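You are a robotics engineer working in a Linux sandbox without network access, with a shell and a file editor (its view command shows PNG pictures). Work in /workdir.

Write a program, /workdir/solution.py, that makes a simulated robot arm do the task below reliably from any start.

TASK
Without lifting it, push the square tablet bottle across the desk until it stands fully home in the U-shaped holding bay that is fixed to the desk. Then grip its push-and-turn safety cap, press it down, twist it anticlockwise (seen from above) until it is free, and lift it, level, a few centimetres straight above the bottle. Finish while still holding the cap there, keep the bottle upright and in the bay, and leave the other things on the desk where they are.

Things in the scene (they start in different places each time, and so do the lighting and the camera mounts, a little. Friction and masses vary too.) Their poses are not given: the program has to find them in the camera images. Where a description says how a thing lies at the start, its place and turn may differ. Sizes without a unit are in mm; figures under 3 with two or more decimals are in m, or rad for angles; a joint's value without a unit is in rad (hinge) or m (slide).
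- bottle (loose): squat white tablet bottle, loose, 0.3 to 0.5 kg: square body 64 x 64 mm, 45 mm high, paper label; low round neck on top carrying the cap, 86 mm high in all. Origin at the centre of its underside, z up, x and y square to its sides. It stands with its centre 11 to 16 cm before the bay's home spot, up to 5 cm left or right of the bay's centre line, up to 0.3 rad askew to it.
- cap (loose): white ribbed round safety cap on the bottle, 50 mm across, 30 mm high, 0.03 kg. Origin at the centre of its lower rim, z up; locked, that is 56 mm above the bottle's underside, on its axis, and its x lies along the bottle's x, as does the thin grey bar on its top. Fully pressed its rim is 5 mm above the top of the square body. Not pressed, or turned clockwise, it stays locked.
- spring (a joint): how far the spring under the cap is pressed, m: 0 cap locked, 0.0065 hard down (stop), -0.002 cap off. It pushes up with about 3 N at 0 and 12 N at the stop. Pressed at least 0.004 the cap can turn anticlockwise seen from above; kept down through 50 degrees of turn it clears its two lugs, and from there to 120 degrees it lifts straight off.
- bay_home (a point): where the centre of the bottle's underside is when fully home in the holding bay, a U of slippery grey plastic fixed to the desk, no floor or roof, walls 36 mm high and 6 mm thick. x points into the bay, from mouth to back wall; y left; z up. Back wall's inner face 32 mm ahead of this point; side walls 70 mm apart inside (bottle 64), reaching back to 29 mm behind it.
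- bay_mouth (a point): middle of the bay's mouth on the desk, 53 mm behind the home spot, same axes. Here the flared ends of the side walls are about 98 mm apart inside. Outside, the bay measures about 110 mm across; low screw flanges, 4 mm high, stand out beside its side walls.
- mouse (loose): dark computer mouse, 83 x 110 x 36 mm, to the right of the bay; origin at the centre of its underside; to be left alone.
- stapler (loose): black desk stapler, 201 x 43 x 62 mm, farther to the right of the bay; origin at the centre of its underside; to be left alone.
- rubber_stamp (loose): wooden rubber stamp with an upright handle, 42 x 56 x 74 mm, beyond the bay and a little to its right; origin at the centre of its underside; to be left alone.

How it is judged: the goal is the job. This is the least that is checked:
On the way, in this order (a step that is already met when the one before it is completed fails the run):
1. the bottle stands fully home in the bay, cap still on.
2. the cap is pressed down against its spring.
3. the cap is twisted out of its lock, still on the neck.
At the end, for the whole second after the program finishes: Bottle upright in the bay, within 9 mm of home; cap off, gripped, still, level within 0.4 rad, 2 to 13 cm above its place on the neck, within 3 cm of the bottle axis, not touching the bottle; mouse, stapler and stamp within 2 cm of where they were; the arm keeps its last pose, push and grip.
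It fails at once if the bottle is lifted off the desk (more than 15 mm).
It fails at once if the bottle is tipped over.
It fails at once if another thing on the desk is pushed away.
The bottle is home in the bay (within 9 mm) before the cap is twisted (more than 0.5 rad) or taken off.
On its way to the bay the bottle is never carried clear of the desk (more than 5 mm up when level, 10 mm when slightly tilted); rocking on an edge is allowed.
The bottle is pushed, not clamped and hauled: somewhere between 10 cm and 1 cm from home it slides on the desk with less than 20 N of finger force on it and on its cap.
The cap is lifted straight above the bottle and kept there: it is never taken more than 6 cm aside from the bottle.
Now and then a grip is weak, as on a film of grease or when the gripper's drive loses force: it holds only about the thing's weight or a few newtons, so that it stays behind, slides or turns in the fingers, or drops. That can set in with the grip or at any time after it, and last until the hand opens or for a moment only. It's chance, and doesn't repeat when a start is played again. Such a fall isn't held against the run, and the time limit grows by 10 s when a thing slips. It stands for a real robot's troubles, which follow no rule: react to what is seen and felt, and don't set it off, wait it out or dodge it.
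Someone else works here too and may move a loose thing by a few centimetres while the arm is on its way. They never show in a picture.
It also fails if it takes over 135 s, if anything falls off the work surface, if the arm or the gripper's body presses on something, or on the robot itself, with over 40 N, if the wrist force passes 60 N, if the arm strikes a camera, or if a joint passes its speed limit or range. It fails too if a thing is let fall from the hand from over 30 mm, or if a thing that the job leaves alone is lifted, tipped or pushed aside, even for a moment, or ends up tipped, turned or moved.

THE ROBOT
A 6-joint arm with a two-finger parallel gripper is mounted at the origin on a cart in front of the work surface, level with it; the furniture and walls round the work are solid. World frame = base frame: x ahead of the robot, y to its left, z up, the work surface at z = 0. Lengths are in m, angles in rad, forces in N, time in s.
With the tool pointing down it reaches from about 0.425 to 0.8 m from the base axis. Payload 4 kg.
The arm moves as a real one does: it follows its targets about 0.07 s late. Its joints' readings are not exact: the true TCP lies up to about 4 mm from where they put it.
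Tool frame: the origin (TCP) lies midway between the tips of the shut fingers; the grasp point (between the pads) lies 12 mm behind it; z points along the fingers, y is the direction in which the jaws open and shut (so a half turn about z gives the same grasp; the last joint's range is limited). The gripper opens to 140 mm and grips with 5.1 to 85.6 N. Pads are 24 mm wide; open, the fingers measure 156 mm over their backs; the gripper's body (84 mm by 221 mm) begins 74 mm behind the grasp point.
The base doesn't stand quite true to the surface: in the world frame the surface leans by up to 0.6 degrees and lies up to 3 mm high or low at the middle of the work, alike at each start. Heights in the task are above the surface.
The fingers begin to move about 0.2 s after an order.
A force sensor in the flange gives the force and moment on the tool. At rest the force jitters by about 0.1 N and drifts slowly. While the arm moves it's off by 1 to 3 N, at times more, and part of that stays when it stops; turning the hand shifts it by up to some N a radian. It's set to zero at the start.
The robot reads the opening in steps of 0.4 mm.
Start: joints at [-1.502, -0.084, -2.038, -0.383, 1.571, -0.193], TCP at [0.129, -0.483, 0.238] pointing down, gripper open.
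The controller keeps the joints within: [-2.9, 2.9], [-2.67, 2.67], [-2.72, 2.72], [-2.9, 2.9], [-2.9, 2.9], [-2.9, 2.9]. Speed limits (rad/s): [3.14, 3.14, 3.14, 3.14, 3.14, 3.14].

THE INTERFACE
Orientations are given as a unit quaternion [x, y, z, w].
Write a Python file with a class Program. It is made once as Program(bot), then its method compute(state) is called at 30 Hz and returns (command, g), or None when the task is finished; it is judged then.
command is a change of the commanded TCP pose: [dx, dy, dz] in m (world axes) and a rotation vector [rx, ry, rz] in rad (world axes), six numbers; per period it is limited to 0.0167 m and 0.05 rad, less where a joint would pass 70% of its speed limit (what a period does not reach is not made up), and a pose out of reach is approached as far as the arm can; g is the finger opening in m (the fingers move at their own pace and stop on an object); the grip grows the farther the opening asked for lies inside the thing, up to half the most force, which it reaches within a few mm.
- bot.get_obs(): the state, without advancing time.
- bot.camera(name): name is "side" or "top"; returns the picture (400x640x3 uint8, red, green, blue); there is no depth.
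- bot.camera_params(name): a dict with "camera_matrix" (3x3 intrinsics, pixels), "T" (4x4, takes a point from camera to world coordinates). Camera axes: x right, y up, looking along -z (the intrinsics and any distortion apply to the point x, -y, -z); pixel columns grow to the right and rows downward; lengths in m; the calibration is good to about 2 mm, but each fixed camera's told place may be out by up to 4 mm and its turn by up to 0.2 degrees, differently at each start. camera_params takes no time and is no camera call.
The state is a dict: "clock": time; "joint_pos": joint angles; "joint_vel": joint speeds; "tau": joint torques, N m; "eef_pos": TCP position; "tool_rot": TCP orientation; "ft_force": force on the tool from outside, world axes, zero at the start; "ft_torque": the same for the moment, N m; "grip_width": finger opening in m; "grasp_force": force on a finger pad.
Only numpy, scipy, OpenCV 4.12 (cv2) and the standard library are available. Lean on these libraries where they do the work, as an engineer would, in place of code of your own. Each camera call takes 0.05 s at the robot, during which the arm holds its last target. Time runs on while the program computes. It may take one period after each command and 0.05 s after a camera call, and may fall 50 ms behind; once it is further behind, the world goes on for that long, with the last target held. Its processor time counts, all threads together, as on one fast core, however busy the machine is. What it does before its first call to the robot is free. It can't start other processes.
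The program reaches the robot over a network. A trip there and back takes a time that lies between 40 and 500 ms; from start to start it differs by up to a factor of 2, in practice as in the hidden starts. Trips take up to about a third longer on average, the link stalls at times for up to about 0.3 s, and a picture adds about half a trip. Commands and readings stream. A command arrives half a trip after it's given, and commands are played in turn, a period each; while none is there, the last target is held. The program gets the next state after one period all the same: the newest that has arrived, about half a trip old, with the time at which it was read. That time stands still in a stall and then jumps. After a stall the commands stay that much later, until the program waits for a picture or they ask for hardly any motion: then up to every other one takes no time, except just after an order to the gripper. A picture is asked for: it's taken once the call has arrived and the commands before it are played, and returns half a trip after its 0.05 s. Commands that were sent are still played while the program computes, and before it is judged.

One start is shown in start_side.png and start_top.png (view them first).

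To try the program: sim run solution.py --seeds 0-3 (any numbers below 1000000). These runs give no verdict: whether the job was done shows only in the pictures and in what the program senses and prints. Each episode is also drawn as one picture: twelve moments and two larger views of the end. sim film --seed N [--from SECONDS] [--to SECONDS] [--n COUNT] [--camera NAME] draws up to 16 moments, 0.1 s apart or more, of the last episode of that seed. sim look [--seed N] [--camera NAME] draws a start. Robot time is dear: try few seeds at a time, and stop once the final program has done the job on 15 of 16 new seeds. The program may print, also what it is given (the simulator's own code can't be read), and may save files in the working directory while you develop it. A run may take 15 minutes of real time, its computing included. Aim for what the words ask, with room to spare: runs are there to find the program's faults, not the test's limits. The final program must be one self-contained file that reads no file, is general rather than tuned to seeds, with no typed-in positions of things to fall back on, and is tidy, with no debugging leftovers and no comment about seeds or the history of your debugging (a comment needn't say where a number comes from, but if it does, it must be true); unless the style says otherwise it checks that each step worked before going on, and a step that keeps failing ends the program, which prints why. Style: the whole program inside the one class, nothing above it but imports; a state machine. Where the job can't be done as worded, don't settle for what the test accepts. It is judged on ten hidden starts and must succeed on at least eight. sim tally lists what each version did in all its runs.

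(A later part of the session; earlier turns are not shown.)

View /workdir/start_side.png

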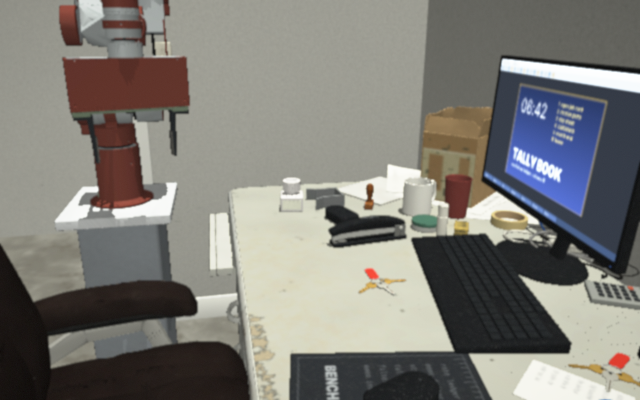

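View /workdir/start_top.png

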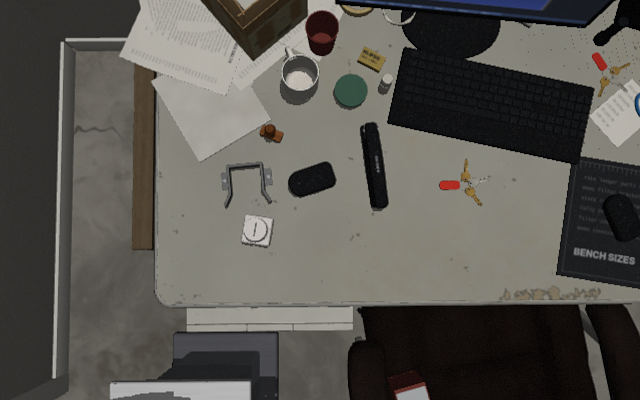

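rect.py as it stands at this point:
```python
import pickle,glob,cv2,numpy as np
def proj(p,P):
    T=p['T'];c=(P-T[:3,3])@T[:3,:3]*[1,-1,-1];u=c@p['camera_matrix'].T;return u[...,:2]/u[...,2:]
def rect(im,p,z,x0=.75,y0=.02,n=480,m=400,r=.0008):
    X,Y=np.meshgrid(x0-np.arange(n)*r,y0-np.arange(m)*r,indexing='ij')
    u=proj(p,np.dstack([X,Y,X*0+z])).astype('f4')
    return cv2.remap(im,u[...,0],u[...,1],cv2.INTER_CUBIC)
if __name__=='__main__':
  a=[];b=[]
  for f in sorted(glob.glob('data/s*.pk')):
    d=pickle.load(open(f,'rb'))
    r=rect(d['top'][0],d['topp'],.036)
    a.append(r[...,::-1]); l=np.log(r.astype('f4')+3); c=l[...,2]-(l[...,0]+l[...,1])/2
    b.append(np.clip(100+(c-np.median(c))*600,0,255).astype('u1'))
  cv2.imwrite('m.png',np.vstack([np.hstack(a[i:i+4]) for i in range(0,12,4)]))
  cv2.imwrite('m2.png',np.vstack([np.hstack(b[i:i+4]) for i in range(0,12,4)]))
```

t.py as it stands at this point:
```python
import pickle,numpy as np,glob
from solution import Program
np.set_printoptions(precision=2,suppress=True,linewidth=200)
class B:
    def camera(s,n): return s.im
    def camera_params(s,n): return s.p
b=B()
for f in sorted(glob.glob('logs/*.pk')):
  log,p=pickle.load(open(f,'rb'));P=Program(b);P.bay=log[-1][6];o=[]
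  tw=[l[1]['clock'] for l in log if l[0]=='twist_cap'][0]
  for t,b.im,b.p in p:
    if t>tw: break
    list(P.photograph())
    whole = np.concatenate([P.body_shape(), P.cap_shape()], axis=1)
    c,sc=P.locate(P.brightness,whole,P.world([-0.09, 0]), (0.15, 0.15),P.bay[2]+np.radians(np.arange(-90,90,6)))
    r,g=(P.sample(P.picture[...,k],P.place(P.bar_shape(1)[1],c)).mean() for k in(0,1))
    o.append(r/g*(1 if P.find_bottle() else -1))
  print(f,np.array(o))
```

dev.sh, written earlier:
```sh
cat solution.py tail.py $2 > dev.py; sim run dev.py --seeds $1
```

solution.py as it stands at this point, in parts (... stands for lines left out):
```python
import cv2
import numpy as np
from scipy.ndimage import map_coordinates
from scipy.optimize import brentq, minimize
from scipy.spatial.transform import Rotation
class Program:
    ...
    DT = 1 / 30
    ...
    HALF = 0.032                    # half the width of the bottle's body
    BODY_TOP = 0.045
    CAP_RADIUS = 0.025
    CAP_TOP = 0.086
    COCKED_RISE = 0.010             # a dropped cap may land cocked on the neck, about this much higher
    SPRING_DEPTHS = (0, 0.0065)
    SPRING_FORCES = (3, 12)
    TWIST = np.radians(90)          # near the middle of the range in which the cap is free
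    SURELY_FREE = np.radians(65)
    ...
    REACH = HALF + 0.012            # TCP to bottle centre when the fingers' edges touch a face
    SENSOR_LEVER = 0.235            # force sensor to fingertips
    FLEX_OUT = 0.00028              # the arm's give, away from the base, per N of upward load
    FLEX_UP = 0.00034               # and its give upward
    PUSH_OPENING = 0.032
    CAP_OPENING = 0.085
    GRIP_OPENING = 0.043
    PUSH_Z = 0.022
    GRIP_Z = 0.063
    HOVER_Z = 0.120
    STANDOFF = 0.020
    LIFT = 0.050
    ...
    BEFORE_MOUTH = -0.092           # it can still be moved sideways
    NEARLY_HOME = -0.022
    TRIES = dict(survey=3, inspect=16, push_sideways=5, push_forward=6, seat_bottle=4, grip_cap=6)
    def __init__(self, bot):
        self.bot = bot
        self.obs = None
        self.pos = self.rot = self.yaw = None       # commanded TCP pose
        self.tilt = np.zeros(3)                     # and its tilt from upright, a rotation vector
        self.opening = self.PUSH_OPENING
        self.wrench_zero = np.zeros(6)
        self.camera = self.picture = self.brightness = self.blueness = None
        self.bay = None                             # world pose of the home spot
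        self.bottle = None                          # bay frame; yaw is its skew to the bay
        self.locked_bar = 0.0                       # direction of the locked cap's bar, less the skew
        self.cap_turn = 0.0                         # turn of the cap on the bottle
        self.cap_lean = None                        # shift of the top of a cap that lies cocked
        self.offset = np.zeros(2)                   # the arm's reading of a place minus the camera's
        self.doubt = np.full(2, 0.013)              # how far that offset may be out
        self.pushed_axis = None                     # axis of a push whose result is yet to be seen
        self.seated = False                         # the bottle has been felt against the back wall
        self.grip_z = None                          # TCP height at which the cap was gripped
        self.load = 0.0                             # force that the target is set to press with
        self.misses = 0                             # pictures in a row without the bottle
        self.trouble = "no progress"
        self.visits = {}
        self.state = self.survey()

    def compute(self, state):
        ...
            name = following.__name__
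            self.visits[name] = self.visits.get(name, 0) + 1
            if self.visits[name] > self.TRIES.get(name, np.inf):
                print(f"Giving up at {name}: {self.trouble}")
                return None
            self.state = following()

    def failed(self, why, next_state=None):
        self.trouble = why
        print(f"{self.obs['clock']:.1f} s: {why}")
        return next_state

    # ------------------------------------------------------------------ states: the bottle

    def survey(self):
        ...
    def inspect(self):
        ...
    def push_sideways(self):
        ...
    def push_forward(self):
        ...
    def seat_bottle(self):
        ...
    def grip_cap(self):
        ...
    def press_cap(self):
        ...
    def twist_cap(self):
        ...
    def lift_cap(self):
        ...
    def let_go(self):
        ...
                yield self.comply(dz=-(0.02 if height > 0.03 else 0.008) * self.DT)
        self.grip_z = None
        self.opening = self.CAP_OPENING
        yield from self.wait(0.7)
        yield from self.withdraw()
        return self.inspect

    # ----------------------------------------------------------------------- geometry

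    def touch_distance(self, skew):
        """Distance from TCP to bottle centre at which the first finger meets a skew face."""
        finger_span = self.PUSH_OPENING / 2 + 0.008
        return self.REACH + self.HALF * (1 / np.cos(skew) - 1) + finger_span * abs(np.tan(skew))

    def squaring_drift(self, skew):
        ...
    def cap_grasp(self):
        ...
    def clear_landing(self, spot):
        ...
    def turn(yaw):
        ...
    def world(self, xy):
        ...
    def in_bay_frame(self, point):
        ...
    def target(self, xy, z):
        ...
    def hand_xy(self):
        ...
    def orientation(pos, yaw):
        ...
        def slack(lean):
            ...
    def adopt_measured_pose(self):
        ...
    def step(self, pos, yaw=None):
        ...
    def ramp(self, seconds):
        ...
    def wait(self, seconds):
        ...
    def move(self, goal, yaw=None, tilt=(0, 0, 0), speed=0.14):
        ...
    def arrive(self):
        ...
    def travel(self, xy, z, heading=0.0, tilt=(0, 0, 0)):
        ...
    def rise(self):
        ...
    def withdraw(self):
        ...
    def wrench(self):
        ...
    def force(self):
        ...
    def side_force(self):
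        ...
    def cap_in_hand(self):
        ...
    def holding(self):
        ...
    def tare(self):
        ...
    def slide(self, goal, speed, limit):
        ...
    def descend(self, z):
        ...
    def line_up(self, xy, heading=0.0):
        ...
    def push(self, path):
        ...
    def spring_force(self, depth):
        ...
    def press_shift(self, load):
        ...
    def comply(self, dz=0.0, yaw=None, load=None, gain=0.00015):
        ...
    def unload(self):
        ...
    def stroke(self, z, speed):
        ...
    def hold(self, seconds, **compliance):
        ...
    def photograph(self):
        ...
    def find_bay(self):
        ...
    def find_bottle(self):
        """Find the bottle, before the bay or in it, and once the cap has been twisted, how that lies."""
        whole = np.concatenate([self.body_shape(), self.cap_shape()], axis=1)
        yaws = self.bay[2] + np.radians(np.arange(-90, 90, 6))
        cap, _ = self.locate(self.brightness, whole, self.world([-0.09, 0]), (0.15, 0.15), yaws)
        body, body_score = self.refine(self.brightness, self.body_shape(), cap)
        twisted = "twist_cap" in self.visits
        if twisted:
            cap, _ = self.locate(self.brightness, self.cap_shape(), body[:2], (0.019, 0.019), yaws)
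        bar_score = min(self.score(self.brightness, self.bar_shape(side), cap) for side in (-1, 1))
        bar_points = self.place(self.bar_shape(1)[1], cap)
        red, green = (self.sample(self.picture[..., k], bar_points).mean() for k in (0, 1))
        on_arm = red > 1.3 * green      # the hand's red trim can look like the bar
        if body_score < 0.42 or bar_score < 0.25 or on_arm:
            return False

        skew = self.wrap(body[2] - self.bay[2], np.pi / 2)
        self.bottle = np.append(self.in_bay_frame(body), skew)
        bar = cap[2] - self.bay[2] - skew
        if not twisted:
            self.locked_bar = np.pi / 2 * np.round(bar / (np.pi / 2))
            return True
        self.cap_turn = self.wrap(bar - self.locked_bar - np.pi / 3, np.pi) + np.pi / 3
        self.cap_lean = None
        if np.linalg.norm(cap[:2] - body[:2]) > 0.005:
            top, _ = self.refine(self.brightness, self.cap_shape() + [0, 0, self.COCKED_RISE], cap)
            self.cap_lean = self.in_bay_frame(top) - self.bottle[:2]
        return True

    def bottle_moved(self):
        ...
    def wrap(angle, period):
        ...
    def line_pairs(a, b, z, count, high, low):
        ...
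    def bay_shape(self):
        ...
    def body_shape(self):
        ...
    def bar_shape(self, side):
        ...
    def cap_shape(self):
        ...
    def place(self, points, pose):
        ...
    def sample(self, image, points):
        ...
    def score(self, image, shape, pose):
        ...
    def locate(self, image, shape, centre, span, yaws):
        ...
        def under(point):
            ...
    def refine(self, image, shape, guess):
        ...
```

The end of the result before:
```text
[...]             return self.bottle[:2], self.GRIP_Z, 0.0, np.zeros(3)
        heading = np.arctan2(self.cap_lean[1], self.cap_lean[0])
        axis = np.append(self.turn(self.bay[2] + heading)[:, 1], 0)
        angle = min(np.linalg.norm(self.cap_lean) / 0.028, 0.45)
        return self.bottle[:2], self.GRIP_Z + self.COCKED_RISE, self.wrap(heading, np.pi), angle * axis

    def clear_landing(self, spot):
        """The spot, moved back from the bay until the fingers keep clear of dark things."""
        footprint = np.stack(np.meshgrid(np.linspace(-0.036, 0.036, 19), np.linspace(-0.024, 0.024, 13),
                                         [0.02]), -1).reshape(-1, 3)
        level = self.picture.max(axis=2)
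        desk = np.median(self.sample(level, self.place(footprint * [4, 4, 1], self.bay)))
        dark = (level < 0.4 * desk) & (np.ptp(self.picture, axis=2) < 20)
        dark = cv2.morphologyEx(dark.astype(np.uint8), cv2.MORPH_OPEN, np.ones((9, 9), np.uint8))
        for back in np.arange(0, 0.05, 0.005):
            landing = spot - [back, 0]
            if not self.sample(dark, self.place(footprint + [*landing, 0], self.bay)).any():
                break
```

```bash
cd /workdir; python3 - <<'E'
s=open('solution.py').read()
s=s.replace("1.3 * green      #","1.18 * green     #")
s=s.replace('''    def failed(self, why, next_state=None):
''','''    def failed(self, why, result=None):
        """Report a step that went wrong and pass on what the caller is to return."""
''').replace("        return next_state\n","        return result\n")
s=s.replace("# ----------------------------------------------------------------------- geometry","# ------------------------------------------------------------------ geometry")
open('solution.py','w').write(s)
E
sed -n '331,$p' solution.py; sim run solution.py --seeds 100-107
```

```text
                break
        return landing

    # ------------------------------------------------------------------ motion

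    @staticmethod
    def turn(yaw):
        return np.array([[np.cos(yaw), -np.sin(yaw)], [np.sin(yaw), np.cos(yaw)]])

    def world(self, xy):
        return self.bay[:2] + self.turn(self.bay[2]) @ xy

    def in_bay_frame(self, point):
        return self.turn(-self.bay[2]) @ (point[:2] - self.bay[:2])

    def target(self, xy, z):
        """The TCP position that puts the hand where the camera sees a bay-frame place."""
        return np.append(self.world(xy + self.offset), z)

    def hand_xy(self):
        return self.in_bay_frame(self.pos) - self.offset

    @staticmethod
    def orientation(pos, yaw):
        """Tool pointing down, but leaning as far as the elbow's limit demands near the base."""
        shoulder_z, side_offset, wrist_link, tool_length, least_fold = 0.302, 0.096, 0.227, 0.261, 0.145
        radius = np.sqrt(pos[0] ** 2 + pos[1] ** 2 - side_offset ** 2)

        def slack(lean):
            c, s = np.cos(lean), np.sin(lean)
            return np.hypot(radius + tool_length * s - wrist_link * c,
                            pos[2] + tool_length * c + wrist_link * s - shoulder_z) - least_fold

        lean = brentq(slack, 0, 1) if slack(0) < 0 else 0
        bearing = np.arctan2(pos[1], pos[0]) - np.arctan2(side_offset, radius)
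        return (Rotation.from_rotvec(lean * np.array([-np.sin(bearing), np.cos(bearing), 0]))
                * Rotation.from_euler("xz", [np.pi, yaw]))

    def adopt_measured_pose(self):
        self.pos = np.array(self.obs["eef_pos"])
        self.rot = Rotation.from_quat(self.obs["tool_rot"])
        x_axis = self.rot.apply([1, 0, 0])
        self.yaw = np.arctan2(x_axis[1], x_axis[0])

    def step(self, pos, yaw=None):
        """The command that takes the commanded pose to a nearby new one."""
        yaw = self.yaw if yaw is None else yaw
        rot = Rotation.from_rotvec(self.tilt) * self.orientation(pos, yaw)
        command = np.r_[pos - self.pos, (rot * self.rot.inv()).as_rotvec()]
        self.pos, self.rot, self.yaw = pos, rot, yaw
        return command

    def ramp(self, seconds):
        t = np.linspace(0, 1, int(max(seconds, 0.3) / self.DT) + 1)[1:]
        return t * t * (3 - 2 * t)

    def wait(self, seconds):
        until = self.obs["clock"] + seconds
        while self.obs["clock"] < until:
            yield np.zeros(6)

    def move(self, goal, yaw=None, tilt=(0, 0, 0), speed=0.14):
        """Smooth straight move through free space at a mean speed; it ends upright unless told."""
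        start, start_yaw, start_tilt = self.pos, self.yaw, self.tilt
        way, tip = np.asarray(goal) - start, tilt - start_tilt
        turn = 0 if yaw is None else yaw - start_yaw
        for share in self.ramp(max(np.linalg.norm(way) / speed, abs(turn) / 0.85 + np.linalg.norm(tip) / 0.4)):
            self.tilt = start_tilt + share * tip
            yield self.step(start + share * way, start_yaw + share * turn)

    def arrive(self):
        """Wait until the delayed readings show the arm at its target."""
        until = self.obs["clock"] + 1.5
        while np.linalg.norm(self.obs["eef_pos"] - self.pos) > 0.0015 and self.obs["clock"] < until:
            yield np.zeros(6)

    def travel(self, xy, z, heading=0.0, tilt=(0, 0, 0)):
        """Move to a bay-frame place, the tool's x along a bay-frame heading."""
        yield from self.move(self.target(xy, z), self.bay[2] + heading, tilt)

    def rise(self):
        if self.pos[2] < self.HOVER_Z - 0.005:
            yield from self.move([*self.pos[:2], self.HOVER_Z], tilt=self.tilt, speed=0.11)

    def withdraw(self):
        """Go up and behind the bottle, where the top camera sees past the hand."""
        yield from self.rise()
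        yield from self.travel(self.bottle[:2] - [0.095, 0], self.HOVER_Z)

    # ------------------------------------------------------------------ motion with touch

    def wrench(self):
        return np.r_[self.obs["ft_force"], self.obs["ft_torque"]]

    def force(self):
        return (self.wrench() - self.wrench_zero)[:3]

    def side_force(self):
        """Level force on the fingertips, bay frame, from the moments: they drift less in a turn."""
        mx, my = (self.wrench() - self.wrench_zero)[3:5]
        return self.turn(-self.bay[2]) @ [-my, mx] / self.SENSOR_LEVER

    def cap_in_hand(self):
        return self.obs["grip_width"] > self.GRIP_OPENING + 0.003

    def holding(self):
        """Whether the cap lies squarely and firmly between the pads."""
        return abs(self.obs["grip_width"] - 2 * self.CAP_RADIUS) < 0.004 and self.obs["grasp_force"] > 20

    def tare(self):
        readings = []
        for _ in range(8):
            yield np.zeros(6)
            readings.append(self.wrench())
        self.wrench_zero = np.mean(readings, axis=0)

    def slide(self, goal, speed, limit):
        """Guarded straight move; returns False if a force over `limit` against it stopped it.

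        The target stays within a second's travel of the measured position, so that a stalled
        link does not add to the force of a contact.
        """
        start, length = self.pos, np.linalg.norm(goal - self.pos)
        direction = (goal - start) / max(length, 1e-9)
        done, pace, until = 0.0, 0.0, self.obs["clock"] + 4 + 2 * length / speed
        while done < length:
            if -self.force() @ direction > limit or self.obs["clock"] > until:
                return False
            pace = min(speed, pace + 0.2 * self.DT, np.sqrt(0.4 * (length - done)))
            furthest = (self.obs["eef_pos"] - start) @ direction + max(speed, 0.002)
            done = min(done + pace * self.DT, max(done, furthest), length)
            yield self.step(start + done * direction)
        return True

    def descend(self, z):
        """Lower the hand under guard and zero the sensor there; returns whether the way was free."""
        yield from self.arrive()
        yield from self.tare()
        free = yield from self.slide(np.append(self.pos[:2], z), 0.04, 8)
        if free:
            yield from self.arrive()
        if not free or self.force()[2] > 8:
            return self.failed("the fingers came down on something", False)
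        yield from self.wait(0.2)
        yield from self.tare()
        return True

    def line_up(self, xy, heading=0.0):
        """Put the fingers at pushing height beside the bottle; returns whether the push can start."""
        if heading or np.linalg.norm(self.hand_xy() - xy) > 0.05:
            yield from self.rise()
        yield from self.travel(xy, self.pos[2], heading)
        if self.pos[2] < self.PUSH_Z + 0.005:
            return True
        if (yield from self.bottle_moved()) or not (yield from self.descend(self.PUSH_Z)):
            return False
        return not (yield from self.bottle_moved())

    def push(self, path):
        """Move through bay-frame points at pushing height; returns whether the bottle gave way."""
        for xy in path:
            if not (yield from self.slide(self.target(xy, self.PUSH_Z), 0.025, 12)):
                return self.failed("the push is blocked", False)
        return True

    def spring_force(self, depth):
        return np.interp(depth, self.SPRING_DEPTHS, self.SPRING_FORCES)

    def press_shift(self, load):
        """Shift of the target that presses the cap straight down with `load` N, the arm's flex made up."""
        depth = np.interp(load, self.SPRING_FORCES, self.SPRING_DEPTHS)
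        outward = self.turn(self.obs["joint_pos"][0])[:, 0]
        return -np.append(self.FLEX_OUT * load * outward, self.FLEX_UP * load + depth)

    def comply(self, dz=0.0, yaw=None, load=None, gain=0.00015):
        """One step that gives way to side forces, at `gain` m/s per N across the bay, less along it."""
        force = self.side_force()
        excess = np.clip(force - np.clip(force, -0.7, 0.7), -8, 8)
        shift = np.append(self.turn(self.bay[2]) @ (excess * [0.00005, gain]) * self.DT, dz)
        if load is not None:
            shift += self.press_shift(load) - self.press_shift(self.load)
            self.load = load
        return self.step(self.pos + shift, yaw)

    def unload(self):
        while self.load > 0:
            yield self.comply(load=max(self.load - 14 * self.DT, 0))

    def stroke(self, z, speed):
        """Move up or down while giving way sideways."""
        way = z - self.pos[2]
        for share in np.diff(self.ramp(abs(way) / speed), prepend=0):
            yield self.comply(dz=share * way)

    def hold(self, seconds, **compliance):
        """Stay, giving way sideways; returns the mean upward force."""
        forces, until = [], self.obs["clock"] + seconds
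        while self.obs["clock"] < until:
            yield self.comply(**compliance)
            forces.append(self.force()[2])
        return np.mean(forces)

    # ------------------------------------------------------------------ vision
    # A shape is a set of 3-D point pairs, array (2, n, 3): where the shape lies, a feature image
    # is higher at the first point of each pair than at the second. The features are logarithmic,
    # so that neither shadows nor the colour of the light change these differences much.

    def photograph(self):
        self.picture = self.bot.camera("top")
        self.camera = self.bot.camera_params("top")
        log = np.log(self.picture.astype(np.float32) + 10)
        self.brightness = cv2.GaussianBlur(log.mean(axis=2), (0, 0), 0.5) / 0.25
        self.blueness = cv2.GaussianBlur(log[..., 2] - log[..., :2].mean(axis=2), (0, 0), 0.7) / 0.06
        yield np.zeros(6)

    def find_bay(self):
        """The bay's grey walls are bluer than the desk; search all that the arm can reach."""
        pose, score = self.locate(self.blueness, self.bay_shape(), (0.58, 0), (0.25, 0.5),
                                  np.radians(np.arange(-180, 180, 6)))
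        self.bay = pose
        return score > 0.5

    def find_bottle(self):
        """Find the bottle, before the bay or in it, and once the cap has been twisted, how that lies."""
        whole = np.concatenate([self.body_shape(), self.cap_shape()], axis=1)
        yaws = self.bay[2] + np.radians(np.arange(-90, 90, 6))
        cap, _ = self.locate(self.brightness, whole, self.world([-0.09, 0]), (0.15, 0.15), yaws)
        body, body_score = self.refine(self.brightness, self.body_shape(), cap)
        twisted = "twist_cap" in self.visits
        if twisted:
            cap, _ = self.locate(self.brightness, self.cap_shape(), body[:2], (0.019, 0.019), yaws)
        bar_score = min(self.score(self.brightness, self.bar_shape(side), cap) for side in (-1, 1))
        bar_points = self.place(self.bar_shape(1)[1], cap)
        red, green = (self.sample(self.picture[..., k], bar_points).mean() for k in (0, 1))
        on_arm = red > 1.18 * green     # the hand's red trim can look like the bar
        if body_score < 0.42 or bar_score < 0.25 or on_arm:
            return False

        skew = self.wrap(body[2] - self.bay[2], np.pi / 2)
        self.bottle = np.append(self.in_bay_frame(body), skew)
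        bar = cap[2] - self.bay[2] - skew
        if not twisted:
            self.locked_bar = np.pi / 2 * np.round(bar / (np.pi / 2))
            return True
        self.cap_turn = self.wrap(bar - self.locked_bar - np.pi / 3, np.pi) + np.pi / 3
        self.cap_lean = None
        if np.linalg.norm(cap[:2] - body[:2]) > 0.005:
            top, _ = self.refine(self.brightness, self.cap_shape() + [0, 0, self.COCKED_RISE], cap)
            self.cap_lean = self.in_bay_frame(top) - self.bottle[:2]
        return True

    def bottle_moved(self):
        """Whether a new picture shows the bottle somewhere else; the hand may well hide it."""
        planned = self.bottle
        yield from self.photograph()
        if self.find_bottle() and np.linalg.norm(self.bottle[:2] - planned[:2]) > 0.008:
            return self.failed("the bottle has been moved", True)
        self.bottle = planned
        return False

    @staticmethod
    def wrap(angle, period):
        return (angle + period / 2) % period - period / 2

    @staticmethod
    def line_pairs(a, b, z, count, high, low):
        """Pairs along a line, the two points of each lying `high` and `low` to its left."""
        line = np.linspace(a, b, count)
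        left = np.array([a[1] - b[1], b[0] - a[0]]) / np.linalg.norm(line[-1] - line[0])
        return np.array([np.c_[line + shift * left, np.full(count, z)] for shift in (high, low)])

    def bay_shape(self):
        """The walls' centre lines at half height against the desk beside them."""
        z, beside, parts = 0.018, 0.008, []
        for s in (-1, 1):
            parts.append(self.line_pairs((0.035, -0.030), (0.035, 0.030), z, 12, 0, s * beside))
            parts.append(self.line_pairs((-0.027, s * 0.038), (0.027, s * 0.038), z, 12, 0, -s * beside))
            parts += [self.line_pairs((-0.050, s * 0.0505), (-0.033, s * 0.0405), z, 6, 0, shift)
                      for shift in (-beside, beside)]
        return np.concatenate(parts, axis=1)

    def body_shape(self):
        """The white square top of the body against what lies around it."""
        edge = self.line_pairs((self.HALF, -0.028), (self.HALF, 0.028), self.BODY_TOP, 12, 0.002, -0.002)
        return np.concatenate([self.place(edge, (0, 0, k * np.pi / 2)) for k in range(4)], axis=1)

    def bar_shape(self, side):
        """The cap's white top on one side of its grey bar, against the bar."""
        return self.line_pairs((-0.014, 0), (0.014, 0), self.CAP_TOP, 12, side * 0.005, 0)

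    def cap_shape(self):
        """The edge of the cap's top, and the bar on it."""
        angles = np.linspace(0, 2 * np.pi, 24, endpoint=False)
        rim = np.array([np.c_[r * np.cos(angles), r * np.sin(angles), np.full(len(angles), self.CAP_TOP)]
                        for r in (self.CAP_RADIUS - 0.002, self.CAP_RADIUS + 0.002)])
        return np.concatenate([rim, self.bar_shape(-1), self.bar_shape(1)], axis=1)

    def place(self, points, pose):
        placed = points.copy()
        placed[..., :2] = points[..., :2] @ self.turn(pose[2]).T + pose[:2]
        return placed

    def sample(self, image, points):
        """Values of a top-camera image where the given world points appear."""
        T = self.camera["T"]
        rays = ((points - T[:3, 3]) @ T[:3, :3] * [1, -1, -1]) @ self.camera["camera_matrix"].T
        return map_coordinates(image, [rays[..., 1] / rays[..., 2], rays[..., 0] / rays[..., 2]],
                               order=1, mode="nearest")

    def score(self, image, shape, pose):
        """From -1 to 1: how well the image shows the shape at a world pose."""
        high, low = self.sample(image, self.place(shape, pose))
        return np.tanh(high - low).mean()

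    def locate(self, image, shape, centre, span, yaws):
        """World pose and score of the best match: a grid search, its best results refined."""
        cell, margin = 0.003, 30
        nx, ny = (np.array(span) / cell).astype(int)
        xs = centre[0] + cell * np.arange(-nx - margin, nx + margin + 1)
        ys = centre[1] + cell * np.arange(-ny - margin, ny + margin + 1)
        grid = np.stack(np.meshgrid(xs, ys, [0.0], indexing="ij"), -1)[:, :, 0]
        plan_views = {z: self.sample(image, grid + [0, 0, z]) for z in np.unique(shape[..., 2])}

        def under(point):
            i, j = np.rint(point[:2] / cell).astype(int) + margin
            return plan_views[point[2]][i:i + 2 * nx + 1, j:j + 2 * ny + 1]

        peaks = []
        for yaw in yaws:
            pairs = zip(*self.place(shape[:, ::2], (0, 0, yaw)))
            votes = sum(np.clip(under(high) - under(low), -1, 1) for high, low in pairs)
            i, j = np.unravel_index(votes.argmax(), votes.shape)
            peaks.append((votes[i, j], xs[i + margin], ys[j + margin], yaw))

        fits = [self.refine(image, shape, guess) for _, *guess in sorted(peaks, reverse=True)[:3]]
        return max(fits, key=lambda fit: fit[1])

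    def refine(self, image, shape, guess):
        simplex = np.vstack([np.zeros(3), np.diag([0.002, 0.002, 0.05])]) + guess
        fit = minimize(lambda pose: -self.score(image, shape, pose), guess, method="Nelder-Mead",
                       options=dict(initial_simplex=simplex, xatol=5e-4, fatol=1e-3))
        return fit.x, -fit.fun
seed 100: ran (49.03 s, 0.18 s of it while the program computed)
  peaks (forces smoothed over 0.04 s; joint_speed as a share of its limit): {'wrist_N': 21.47, 'joint_speed': 0.27}
  printed:
    47.3 s: the cap is off and held above the bottle
seed 101: ran (56.19 s, 0.25 s of it while the program computed)
  peaks (forces smoothed over 0.04 s; joint_speed as a share of its limit): {'wrist_N': 22.7, 'joint_speed': 0.49}
  printed:
    54.5 s: the cap is off and held above the bottle
seed 102: ran (43.96 s, 0.18 s of it while the program computed)
  peaks (forces smoothed over 0.04 s; joint_speed as a share of its limit): {'wrist_N': 17.12, 'joint_speed': 0.28}
  printed:
    42.4 s: the cap is off and held above the bottle
seed 103: ran (31.89 s, 0.22 s of it while the program computed)
  peaks (forces smoothed over 0.04 s; joint_speed as a share of its limit): {'wrist_N': 3.63, 'joint_speed': 0.43}
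  printed:
    6.0 s: the bottle has been moved
    11.4 s: the bottle has been moved
    16.8 s: the bottle has been moved
    22.2 s: the bottle has been moved
    27.5 s: the bottle has been moved
    Giving up at push_sideways: the bottle has been moved
seed 104: ran (58.74 s, 0.24 s of it while the program computed)
  peaks (forces smoothed over 0.04 s; joint_speed as a share of its limit): {'wrist_N': 22.58, 'joint_speed': 0.45}
  printed:
    57.0 s: the cap is off and held above the bottle
seed 105: ran (55.72 s, 0.19 s of it while the program computed)
  peaks (forces smoothed over 0.04 s; joint_speed as a share of its limit): {'wrist_N': 19.81, 'joint_speed': 0.43}
  printed:
    54.1 s: the cap is off and held above the bottle
seed 106: ran (56.71 s, 0.17 s of it while the program computed)
  peaks (forces smoothed over 0.04 s; joint_speed as a share of its limit): {'wrist_N': 21.42, 'joint_speed': 0.38}
  printed:
    55.0 s: the cap is off and held above the bottle
seed 107: ran (57.26 s, 0.2 s of it while the program computed)
  peaks (forces smoothed over 0.04 s; joint_speed as a share of its limit): {'wrist_N': 20.96, 'joint_speed': 0.41}
  printed:
    55.5 s: the cap is off and held above the bottle
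seed 100 drawn, picture: /workdir/pics/film_51_100.png
seed 101 drawn, picture: /workdir/pics/film_51_101.png
seed 102 drawn, picture: /workdir/pics/film_51_102.png
seed 103 drawn, picture: /workdir/pics/film_51_103.png
seed 104 drawn, picture: /workdir/pics/film_51_104.png
seed 105 drawn, picture: /workdir/pics/film_51_105.png
seed 106 drawn, picture: /workdir/pics/film_51_106.png
seed 107 drawn, picture: /workdir/pics/film_51_107.png
8 run
```

```bash
cd /workdir; cat > inj.py <<'E'

Program.TRIES=dict(push_sideways=1)
E
sh dev.sh 103 inj.py; cat > t.py <<'E'
import pickle,numpy as np,glob,cv2,os
from solution import Program
from rect import proj
class B:
    def camera(s,n): return s.im
    def camera_params(s,n): return s.p
b=B();out=[]
log,p=pickle.load(open(max(glob.glob('logs/*'),key=os.path.getmtime),'rb'));P=Program(b);P.bay=log[-1][6]
for t,b.im,b.p in p[:4]:
    list(P.photograph())
    whole = np.concatenate([P.body_shape(), P.cap_shape()], axis=1)
    c,sc=P.locate(P.brightness,whole,P.world([-0.09, 0]), (0.15, 0.15),P.bay[2]+np.radians(np.arange(-90,90,6)))
    body,bs=P.refine(P.brightness,P.body_shape(),c)
    print(c,body,sc,bs,[P.score(P.brightness,P.bar_shape(s),c) for s in(-1,1)],P.find_bottle())
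    big=cv2.resize(b.im,None,fx=3,fy=3,interpolation=cv2.INTER_CUBIC)
    for u in proj(b.p,P.place(whole[1],c)): cv2.circle(big,tuple(np.rint(u*3+1).astype(int).tolist()),1,(0,255,0),-1)
    u=(proj(b.p,np.r_[P.world([-.1,0]),.03])*3).astype(int);out.append(big[u[1]-230:u[1]+230,u[0]-220:u[0]+220,::-1])
cv2.imwrite('m.png',np.hstack(out))
E
python3 t.py
```

View /workdir/m.png

```text
seed 103: ran (10.32 s, 0.15 s of it while the program computed)
  peaks (forces smoothed over 0.04 s; joint_speed as a share of its limit): {'wrist_N': 2.38, 'joint_speed': 0.41}
  printed:
         see [-120.   -41.2    6. ] 0  
    id 2309 bay [ 487.9 -178.7   -6. ]
         see [-120.   -41.2    6. ] 0  
      3.6 push_sideways off [0. 0.]
         see [-211.   108.4    6.1] 0  MOVED?
    6.0 s: the bottle has been moved
         see [-120.   -41.2    6. ] 0  MOVED?
    Giving up at push_sideways: the bottle has been moved
seed 103 drawn, picture: /workdir/pics/film_52_103.png
1 run
[ 0.36421108 -0.206855   -0.00318184] [ 0.36429473 -0.2071645   0.00037234] 0.7331345677375793 0.8144283294677734 [np.float32(0.8360703), np.float32(0.80949336)] True
[ 0.36411276 -0.20674254  0.00119495] [ 0.36428912 -0.20714436  0.00114458] 0.7815411686897278 0.8507145047187805 [np.float32(0.89257604), np.float32(0.8759164)] True
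[ 0.28936223 -0.04843263 -1.57044791] [ 0.2893707  -0.04888975 -1.56846268] 0.4763830602169037 0.44686993956565857 [np.float32(0.8247531), np.float32(0.8409838)] True
[ 0.36419487 -0.2068623  -0.00302709] [ 3.64291583e-01 -2.07182276e-01 -2.95444798e-04] 0.7324840426445007 0.8156142234802246 [np.float32(0.83492666), np.float32(0.8056597)] True
```

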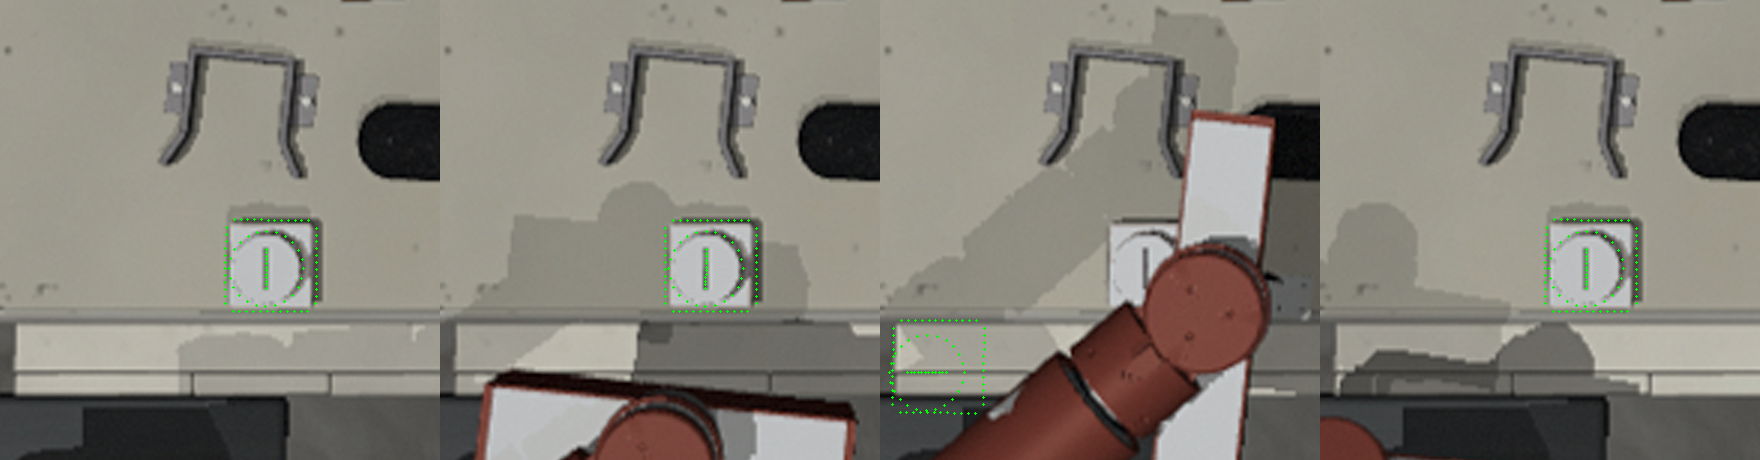

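```bash
cd /workdir; python3 - <<'E'
s=open('solution.py').read()
def rep(a,b):
    global s
    assert s.count(a)==1,(a,s.count(a)); s=s.replace(a,b)
rep('''    def find_bottle(self):
        """Find the bottle, before the bay or in it, and once the cap has been twisted, how that lies."""
''','''    def find_bottle(self):
        """Find the bottle and, once the cap has been twisted, how that lies on it.

        The search covers the place where the bottle should be or, if that is not known or has
        been tried, the bay and the desk in front of it.
        """
        centre, span = ([-0.09, 0], 0.15) if self.bottle is None or self.misses else (self.bottle[:2], 0.06)
''')
rep("self.world([-0.09, 0]), (0.15, 0.15), yaws)","self.world(centre), (span, span), yaws)")
rep('''        if body_score < 0.42 or bar_score < 0.25 or on_arm:
            return False
''','''        if body_score < 0.42 or bar_score < 0.25 or on_arm:
            return False
        if not twisted and self.score(self.brightness, self.rim_shape(), cap) < 0.2:
            return False
''')
a=s.index('    def bottle_moved'); b=s.index('    @staticmethod\n    def wrap')
s=s[:a]+'''    def bottle_moved(self):
        """Whether a new picture, in which the hand may well hide it, shows the bottle somewhere else.

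        A place that was doubted once and then confirmed in clear view is not doubted again.
        """
        planned = self.bottle
        yield from self.photograph()
        if self.doubted is not None and np.linalg.norm(self.doubted[:2] - planned[:2]) < 0.004:
            return False
        moved = self.find_bottle() and np.linalg.norm(self.bottle[:2] - planned[:2]) > 0.008
        self.bottle = planned
        if moved:
            self.doubted = planned
            self.failed("the bottle seems to have been moved")
        return moved

'''+s[b:]
rep('''        self.locked_bar = 0.0 ''','''        self.doubted = None                         # bottle pose that a later picture contradicted
        self.locked_bar = 0.0 ''')
a=s.index('    def cap_shape'); b=s.index('    def place(')
s=s[:a]+'''    def rim_shape(self):
        """The round edge of the cap's top against what lies around it."""
        angles = np.linspace(0, 2 * np.pi, 24, endpoint=False)
        return np.array([np.c_[r * np.cos(angles), r * np.sin(angles), np.full(len(angles), self.CAP_TOP)]
                         for r in (self.CAP_RADIUS - 0.002, self.CAP_RADIUS + 0.002)])

    def cap_shape(self):
        return np.concatenate([self.rim_shape(), self.bar_shape(-1), self.bar_shape(1)], axis=1)

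'''+s[b:]
open('solution.py','w').write(s)
E
cat > t.py <<'E'
import pickle,numpy as np,glob
from solution import Program
np.set_printoptions(precision=2,suppress=True,linewidth=200)
class B:
    def camera(s,n): return s.im
    def camera_params(s,n): return s.p
b=B()
for f in sorted(glob.glob('logs/*.pk')):
  log,p=pickle.load(open(f,'rb'));P=Program(b);P.bay=log[-1][6];o=[]
  tw=([l[1]['clock'] for l in log if l[0]=='twist_cap']+[99])[0]
  for t,b.im,b.p in p:
    if t>tw: break
    list(P.photograph());P.bottle=None
    whole = np.concatenate([P.body_shape(), P.cap_shape()], axis=1)
    c,sc=P.locate(P.brightness,whole,P.world([-0.09, 0]), (0.15, 0.15),P.bay[2]+np.radians(np.arange(-90,90,6)))
    o.append('%.2f%s'%(P.score(P.brightness,P.rim_shape(),c),'' if P.find_bottle() else 'X'))
  print(f,*o)
E
python3 t.py
```

```text
logs/1189.pk 0.64 0.64 0.69 0.76
logs/1190.pk 0.56 0.59 0.59 0.57
logs/1304.pk 0.64 0.64 0.70 0.74 0.73
logs/1305.pk 0.67 0.67 0.63 0.67 0.68
logs/1307.pk 0.50 0.57 0.55 0.54 0.58
logs/1308.pk 0.65 0.43 0.57 0.63 0.65
logs/1440.pk 0.57 0.61 0.62 0.57 0.57
logs/1441.pk 0.50 0.50 0.47 0.54 0.60
logs/1442.pk 0.65 0.68 0.53 0.61 0.61
logs/1445.pk 0.38 0.38 0.43 0.43 0.50
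logs/1527.pk 0.60 0.60 0.55 0.54 0.56 0.56
logs/1528.pk 0.58 0.58 0.60 0.53 0.55
logs/1529.pk 0.60 0.60 0.51 0.56 0.56
logs/1531.pk 0.32 0.32 0.41 0.69 0.71
logs/1559.pk 0.78 0.78 0.73 0.64 0.64
logs/1567.pk 0.76 0.70 0.89 0.85 0.80
logs/1575.pk 0.54 0.56 0.56 0.64 0.64
logs/1578.pk 0.49 0.49 0.54 0.66 0.71
logs/1675.pk 0.60 0.60 0.52 0.55 0.57 0.57
logs/1677.pk 0.78 0.78 0.74 0.64 0.62 0.63
logs/1679.pk 0.76 0.71 0.87 0.84 0.82
logs/1680.pk 0.58 0.58 0.62 0.55 0.55
logs/1865.pk 0.76 0.72 0.88 0.84 0.81
logs/1866.pk 0.50 0.57 0.55 0.54 0.58
logs/1868.pk 0.67 0.67 0.64 0.67 0.69
logs/1869.pk 0.58 0.58 0.62 0.55 0.55
logs/2005.pk 0.40 0.40 0.40 0.40 0.31X 0.06X 0.32 0.32 0.32 0.43 0.38
logs/2007.pk 0.68 0.68 0.36X 0.62 0.59 0.60 0.60 0.67
logs/2008.pk 0.41 0.41 0.33X 0.09X 0.05X 0.41 0.49 0.14X 0.29 0.19X 0.15X 0.32 0.30
logs/2010.pk 0.66 0.79 0.65 0.66 0.66 0.66 0.66 0.85 0.82 0.65 0.67 0.67
logs/2309.pk 0.50 0.56 0.18X 0.50
```

```bash
cd /workdir; python3 - <<'E'
s=open('solution.py').read()
s=s.replace('''        if not twisted and self.score(self.brightness, self.rim_shape(), cap) < 0.2:
            return False
''','')
open('solution.py','w').write(s)
E
sim run solution.py --seeds 103 | grep -v drawn; sim run solution.py --seeds 200-207 | grep -v "drawn\|printed"
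```

```text
seed 103: ran (53.94 s, 0.09 s of it while the program computed)
  peaks (forces smoothed over 0.04 s; joint_speed as a share of its limit): {'wrist_N': 27.98, 'joint_speed': 0.4}
  printed:
    52.3 s: the cap is off and held above the bottle
1 run
seed 200: ran (50.73 s, 0.21 s of it while the program computed)
  peaks (forces smoothed over 0.04 s; joint_speed as a share of its limit): {'wrist_N': 22.02, 'joint_speed': 0.31}
    49.0 s: the cap is off and held above the bottle
seed 201: ran (44.11 s, 0.21 s of it while the program computed)
  peaks (forces smoothed over 0.04 s; joint_speed as a share of its limit): {'wrist_N': 23.25, 'joint_speed': 0.26}
    42.5 s: the cap is off and held above the bottle
seed 202: ran (63.11 s, 0.23 s of it while the program computed)
  peaks (forces smoothed over 0.04 s; joint_speed as a share of its limit): {'wrist_N': 24.17, 'joint_speed': 0.41}
    61.3 s: the cap is off and held above the bottle
seed 203: ran (57.35 s, 0.14 s of it while the program computed)
  peaks (forces smoothed over 0.04 s; joint_speed as a share of its limit): {'wrist_N': 20.87, 'joint_speed': 0.47}
    55.7 s: the cap is off and held above the bottle
seed 204: ran (55.26 s, 0.19 s of it while the program computed)
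  peaks (forces smoothed over 0.04 s; joint_speed as a share of its limit): {'wrist_N': 17.88, 'joint_speed': 0.4}
    53.6 s: the cap is off and held above the bottle
seed 205: ran (61.08 s, 0.19 s of it while the program computed)
  peaks (forces smoothed over 0.04 s; joint_speed as a share of its limit): {'wrist_N': 17.41, 'joint_speed': 0.42}
    18.9 s: the bottle or its cap is hidden
    59.5 s: the cap is off and held above the bottle
seed 206: ran (58.75 s, 0.16 s of it while the program computed)
  peaks (forces smoothed over 0.04 s; joint_speed as a share of its limit): {'wrist_N': 23.33, 'joint_speed': 0.4}
    56.9 s: the cap is off and held above the bottle
seed 207: ran (50.59 s, 0.19 s of it while the program computed)
  peaks (forces smoothed over 0.04 s; joint_speed as a share of its limit): {'wrist_N': 22.72, 'joint_speed': 0.26}
    48.9 s: the cap is off and held above the bottle
8 run
```

```bash
cd /workdir; sim film --seed 205 --from 10 --to 22 --n 12 --camera top; cp $(ls -t pics/part* | head -1) m2.png; sim run solution.py --seeds 208-215 | grep -v "drawn\|printed"; python3 -c "
import cv2,glob,numpy as np
o=[]
for s in range(200,216):
  im=cv2.imread(glob.glob('pics/film_*_%d.png'%s)[0]); a=np.hstack([im[760:1070,130:430],cv2.resize(im[810:965,810:960],(300,310),interpolation=cv2.INTER_CUBIC)]);cv2.putText(a,str(s),(5,20),0,.7,(0,255,255),2);o.append(a)
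cv2.imwrite('m.png',np.vstack([np.hstack(o[i:i+4]) for i in range(0,16,4)]))"; sim tally | tail -8
```

View /workdir/m.png

View /workdir/m2.png

```text
picture: /workdir/pics/part_3_205.png
seed 208: ran (60.59 s, 0.29 s of it while the program computed)
  peaks (forces smoothed over 0.04 s; joint_speed as a share of its limit): {'wrist_N': 23.9, 'joint_speed': 0.46}
    58.8 s: the cap is off and held above the bottle
seed 209: ran (58.62 s, 0.2 s of it while the program computed)
  peaks (forces smoothed over 0.04 s; joint_speed as a share of its limit): {'wrist_N': 21.23, 'joint_speed': 0.43}
    56.9 s: the cap is off and held above the bottle
seed 210: ran (47.35 s, 0.21 s of it while the program computed)
  peaks (forces smoothed over 0.04 s; joint_speed as a share of its limit): {'wrist_N': 25.94, 'joint_speed': 0.27}
    45.7 s: the cap is off and held above the bottle
seed 211: ran (70.48 s, 0.21 s of it while the program computed)
  peaks (forces smoothed over 0.04 s; joint_speed as a share of its limit): {'wrist_N': 21.38, 'joint_speed': 0.49}
    47.2 s: the grip on the cap is not firm
    68.7 s: the cap is off and held above the bottle
seed 212: ran (54.33 s, 0.25 s of it while the program computed)
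  peaks (forces smoothed over 0.04 s; joint_speed as a share of its limit): {'wrist_N': 17.73, 'joint_speed': 0.41}
    52.7 s: the cap is off and held above the bottle
seed 213: ran (56.59 s, 0.12 s of it while the program computed)
  peaks (forces smoothed over 0.04 s; joint_speed as a share of its limit): {'wrist_N': 19.07, 'joint_speed': 0.46}
    55.0 s: the cap is off and held above the bottle
seed 214: ran (56.28 s, 0.28 s of it while the program computed)
  peaks (forces smoothed over 0.04 s; joint_speed as a share of its limit): {'wrist_N': 22.4, 'joint_speed': 0.5}
    54.6 s: the cap is off and held above the bottle
seed 215: ran (54.56 s, 0.31 s of it while the program computed)
  peaks (forces smoothed over 0.04 s; joint_speed as a share of its limit): {'wrist_N': 21.03, 'joint_speed': 0.38}
    53.0 s: the cap is off and held above the bottle
8 run
version 5, dev.py: 4 runs, on seeds 1-4; peak wrist force 32 N, highest fall 0 mm, largest shift of a thing to be left alone 0 mm
version 6, dev.py: 12 runs, on seeds 5-16; peak wrist force 25 N, highest fall 0 mm, largest shift of a thing to be left alone 0 mm
version 7, dev.py: 4 runs, on seeds 9-10,13-14; peak wrist force 24 N, highest fall 24 mm, largest shift of a thing to be left alone 0 mm
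version 8, dev.py: 4 runs, on seeds 3-4,10,14; peak wrist force 25 N, highest fall 30 mm, largest shift of a thing to be left alone 0 mm
version 9, dev.py: 4 runs, on seeds 17-20; peak wrist force 25 N, highest fall 0 mm, largest shift of a thing to be left alone 0 mm
version 10, solution.py: 8 runs, on seeds 100-107; peak wrist force 23 N, highest fall 0 mm, largest shift of a thing to be left alone 0 mm
version 11, dev.py: 1 runs, on seeds 103; peak wrist force 2 N, highest fall 0 mm, largest shift of a thing to be left alone 0 mm
version 12, solution.py as it stands: 17 runs, on seeds 103,200-215; peak wrist force 28 N, highest fall 0 mm, largest shift of a thing to be left alone 0 mm
```

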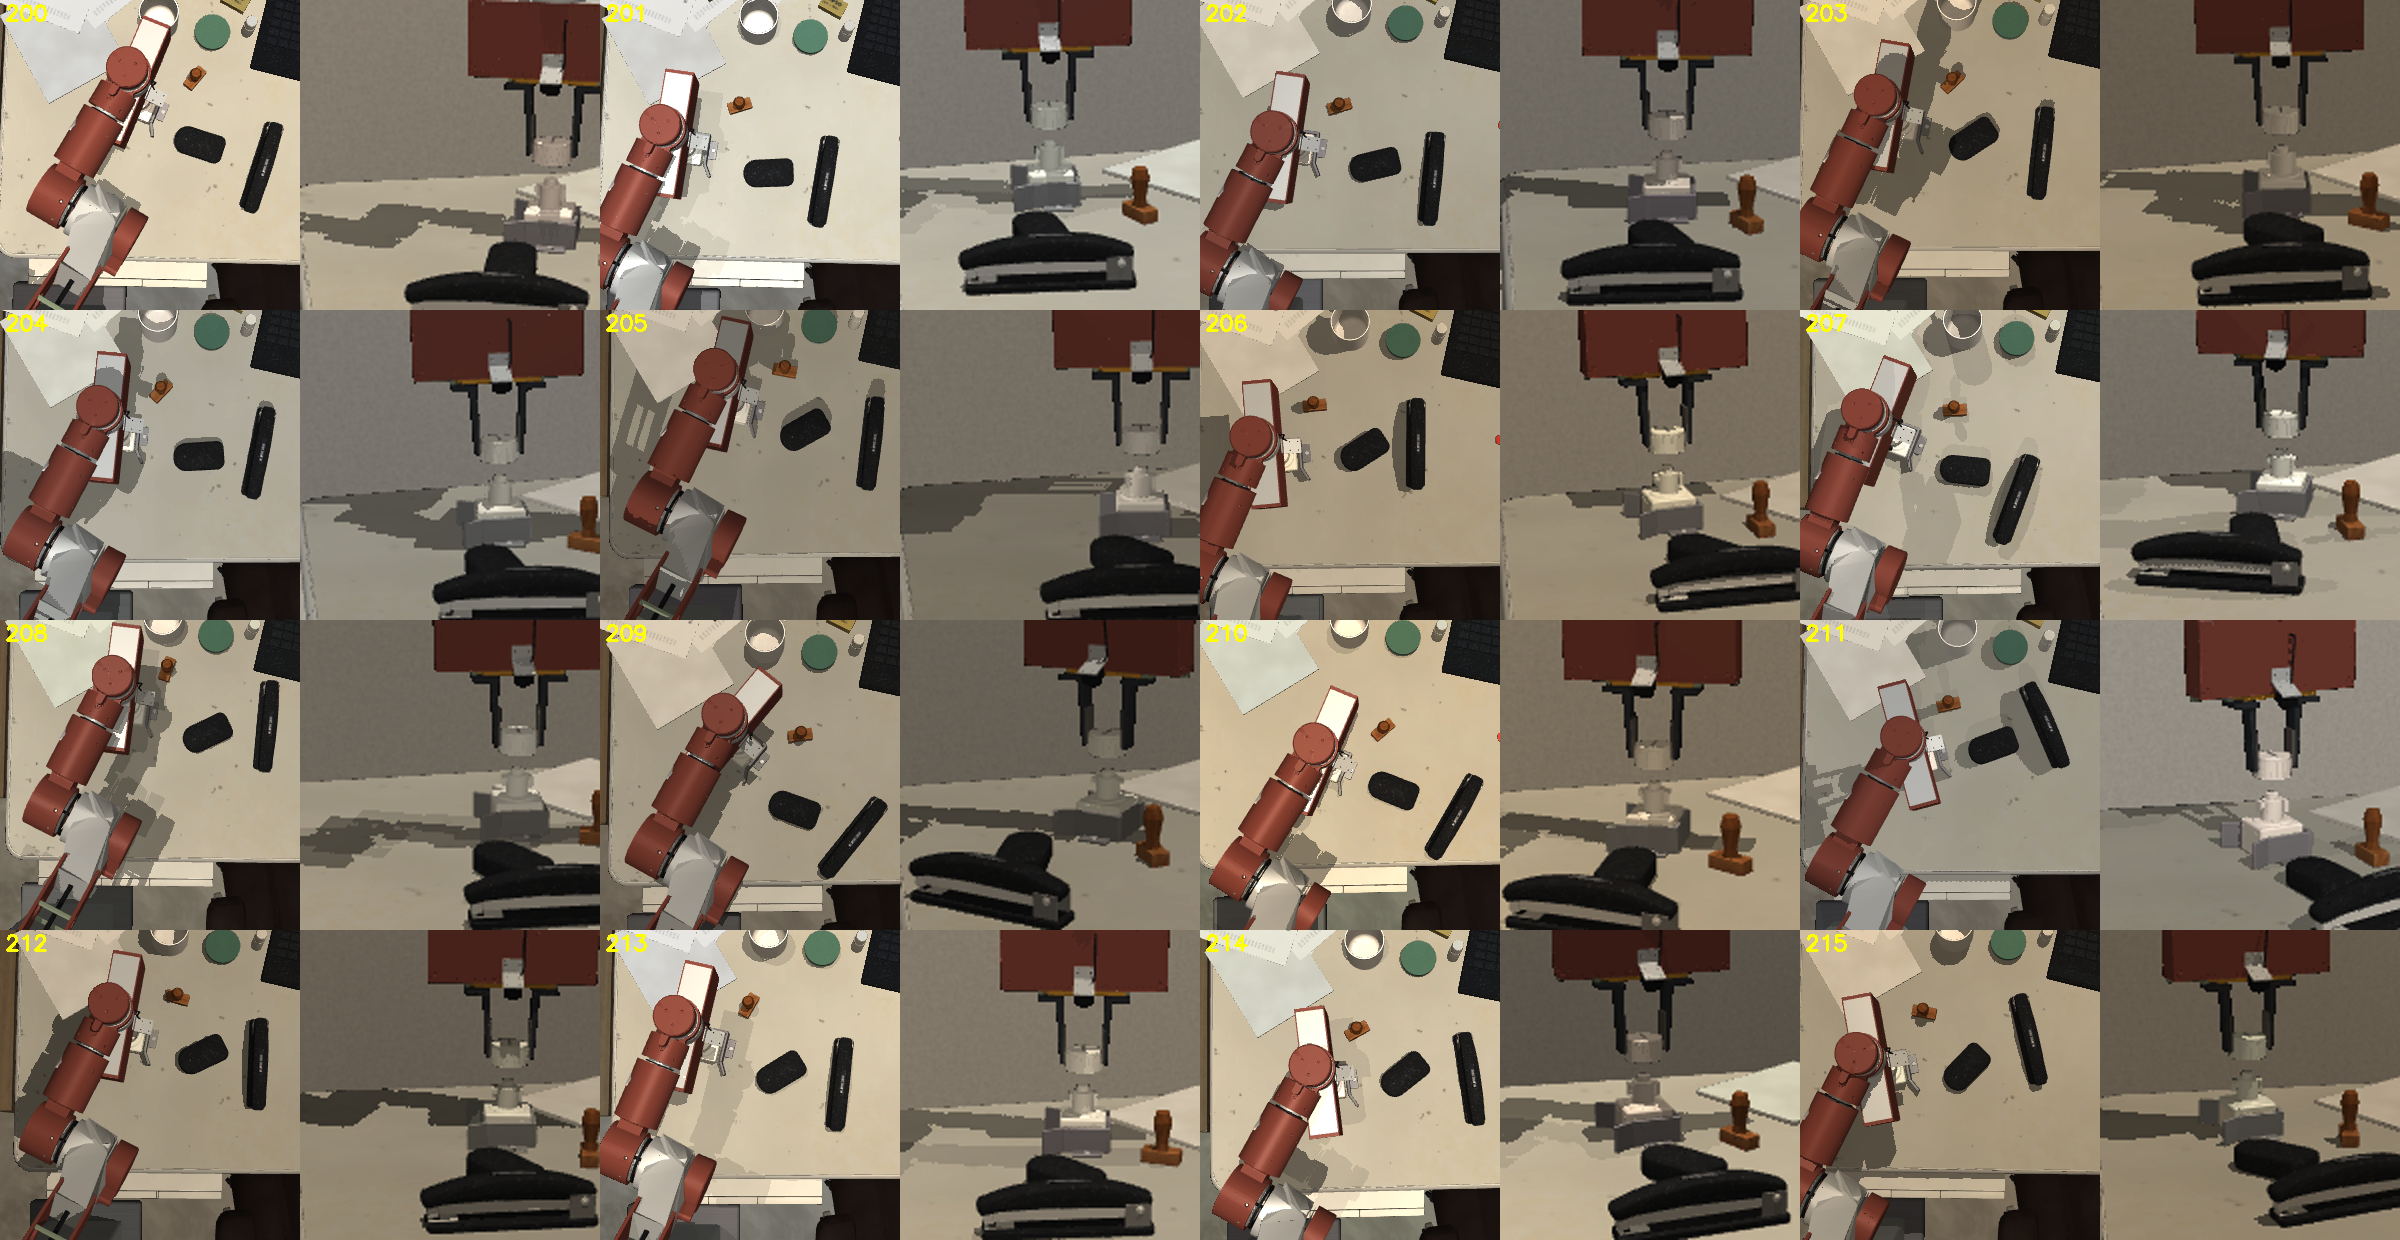

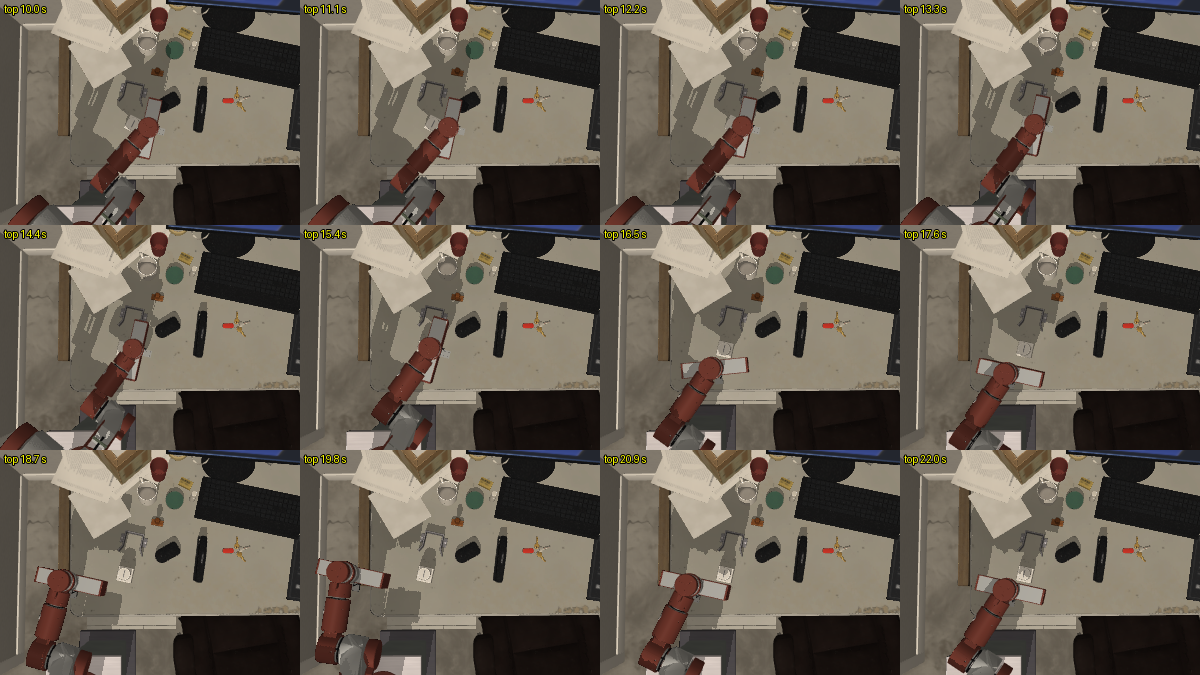

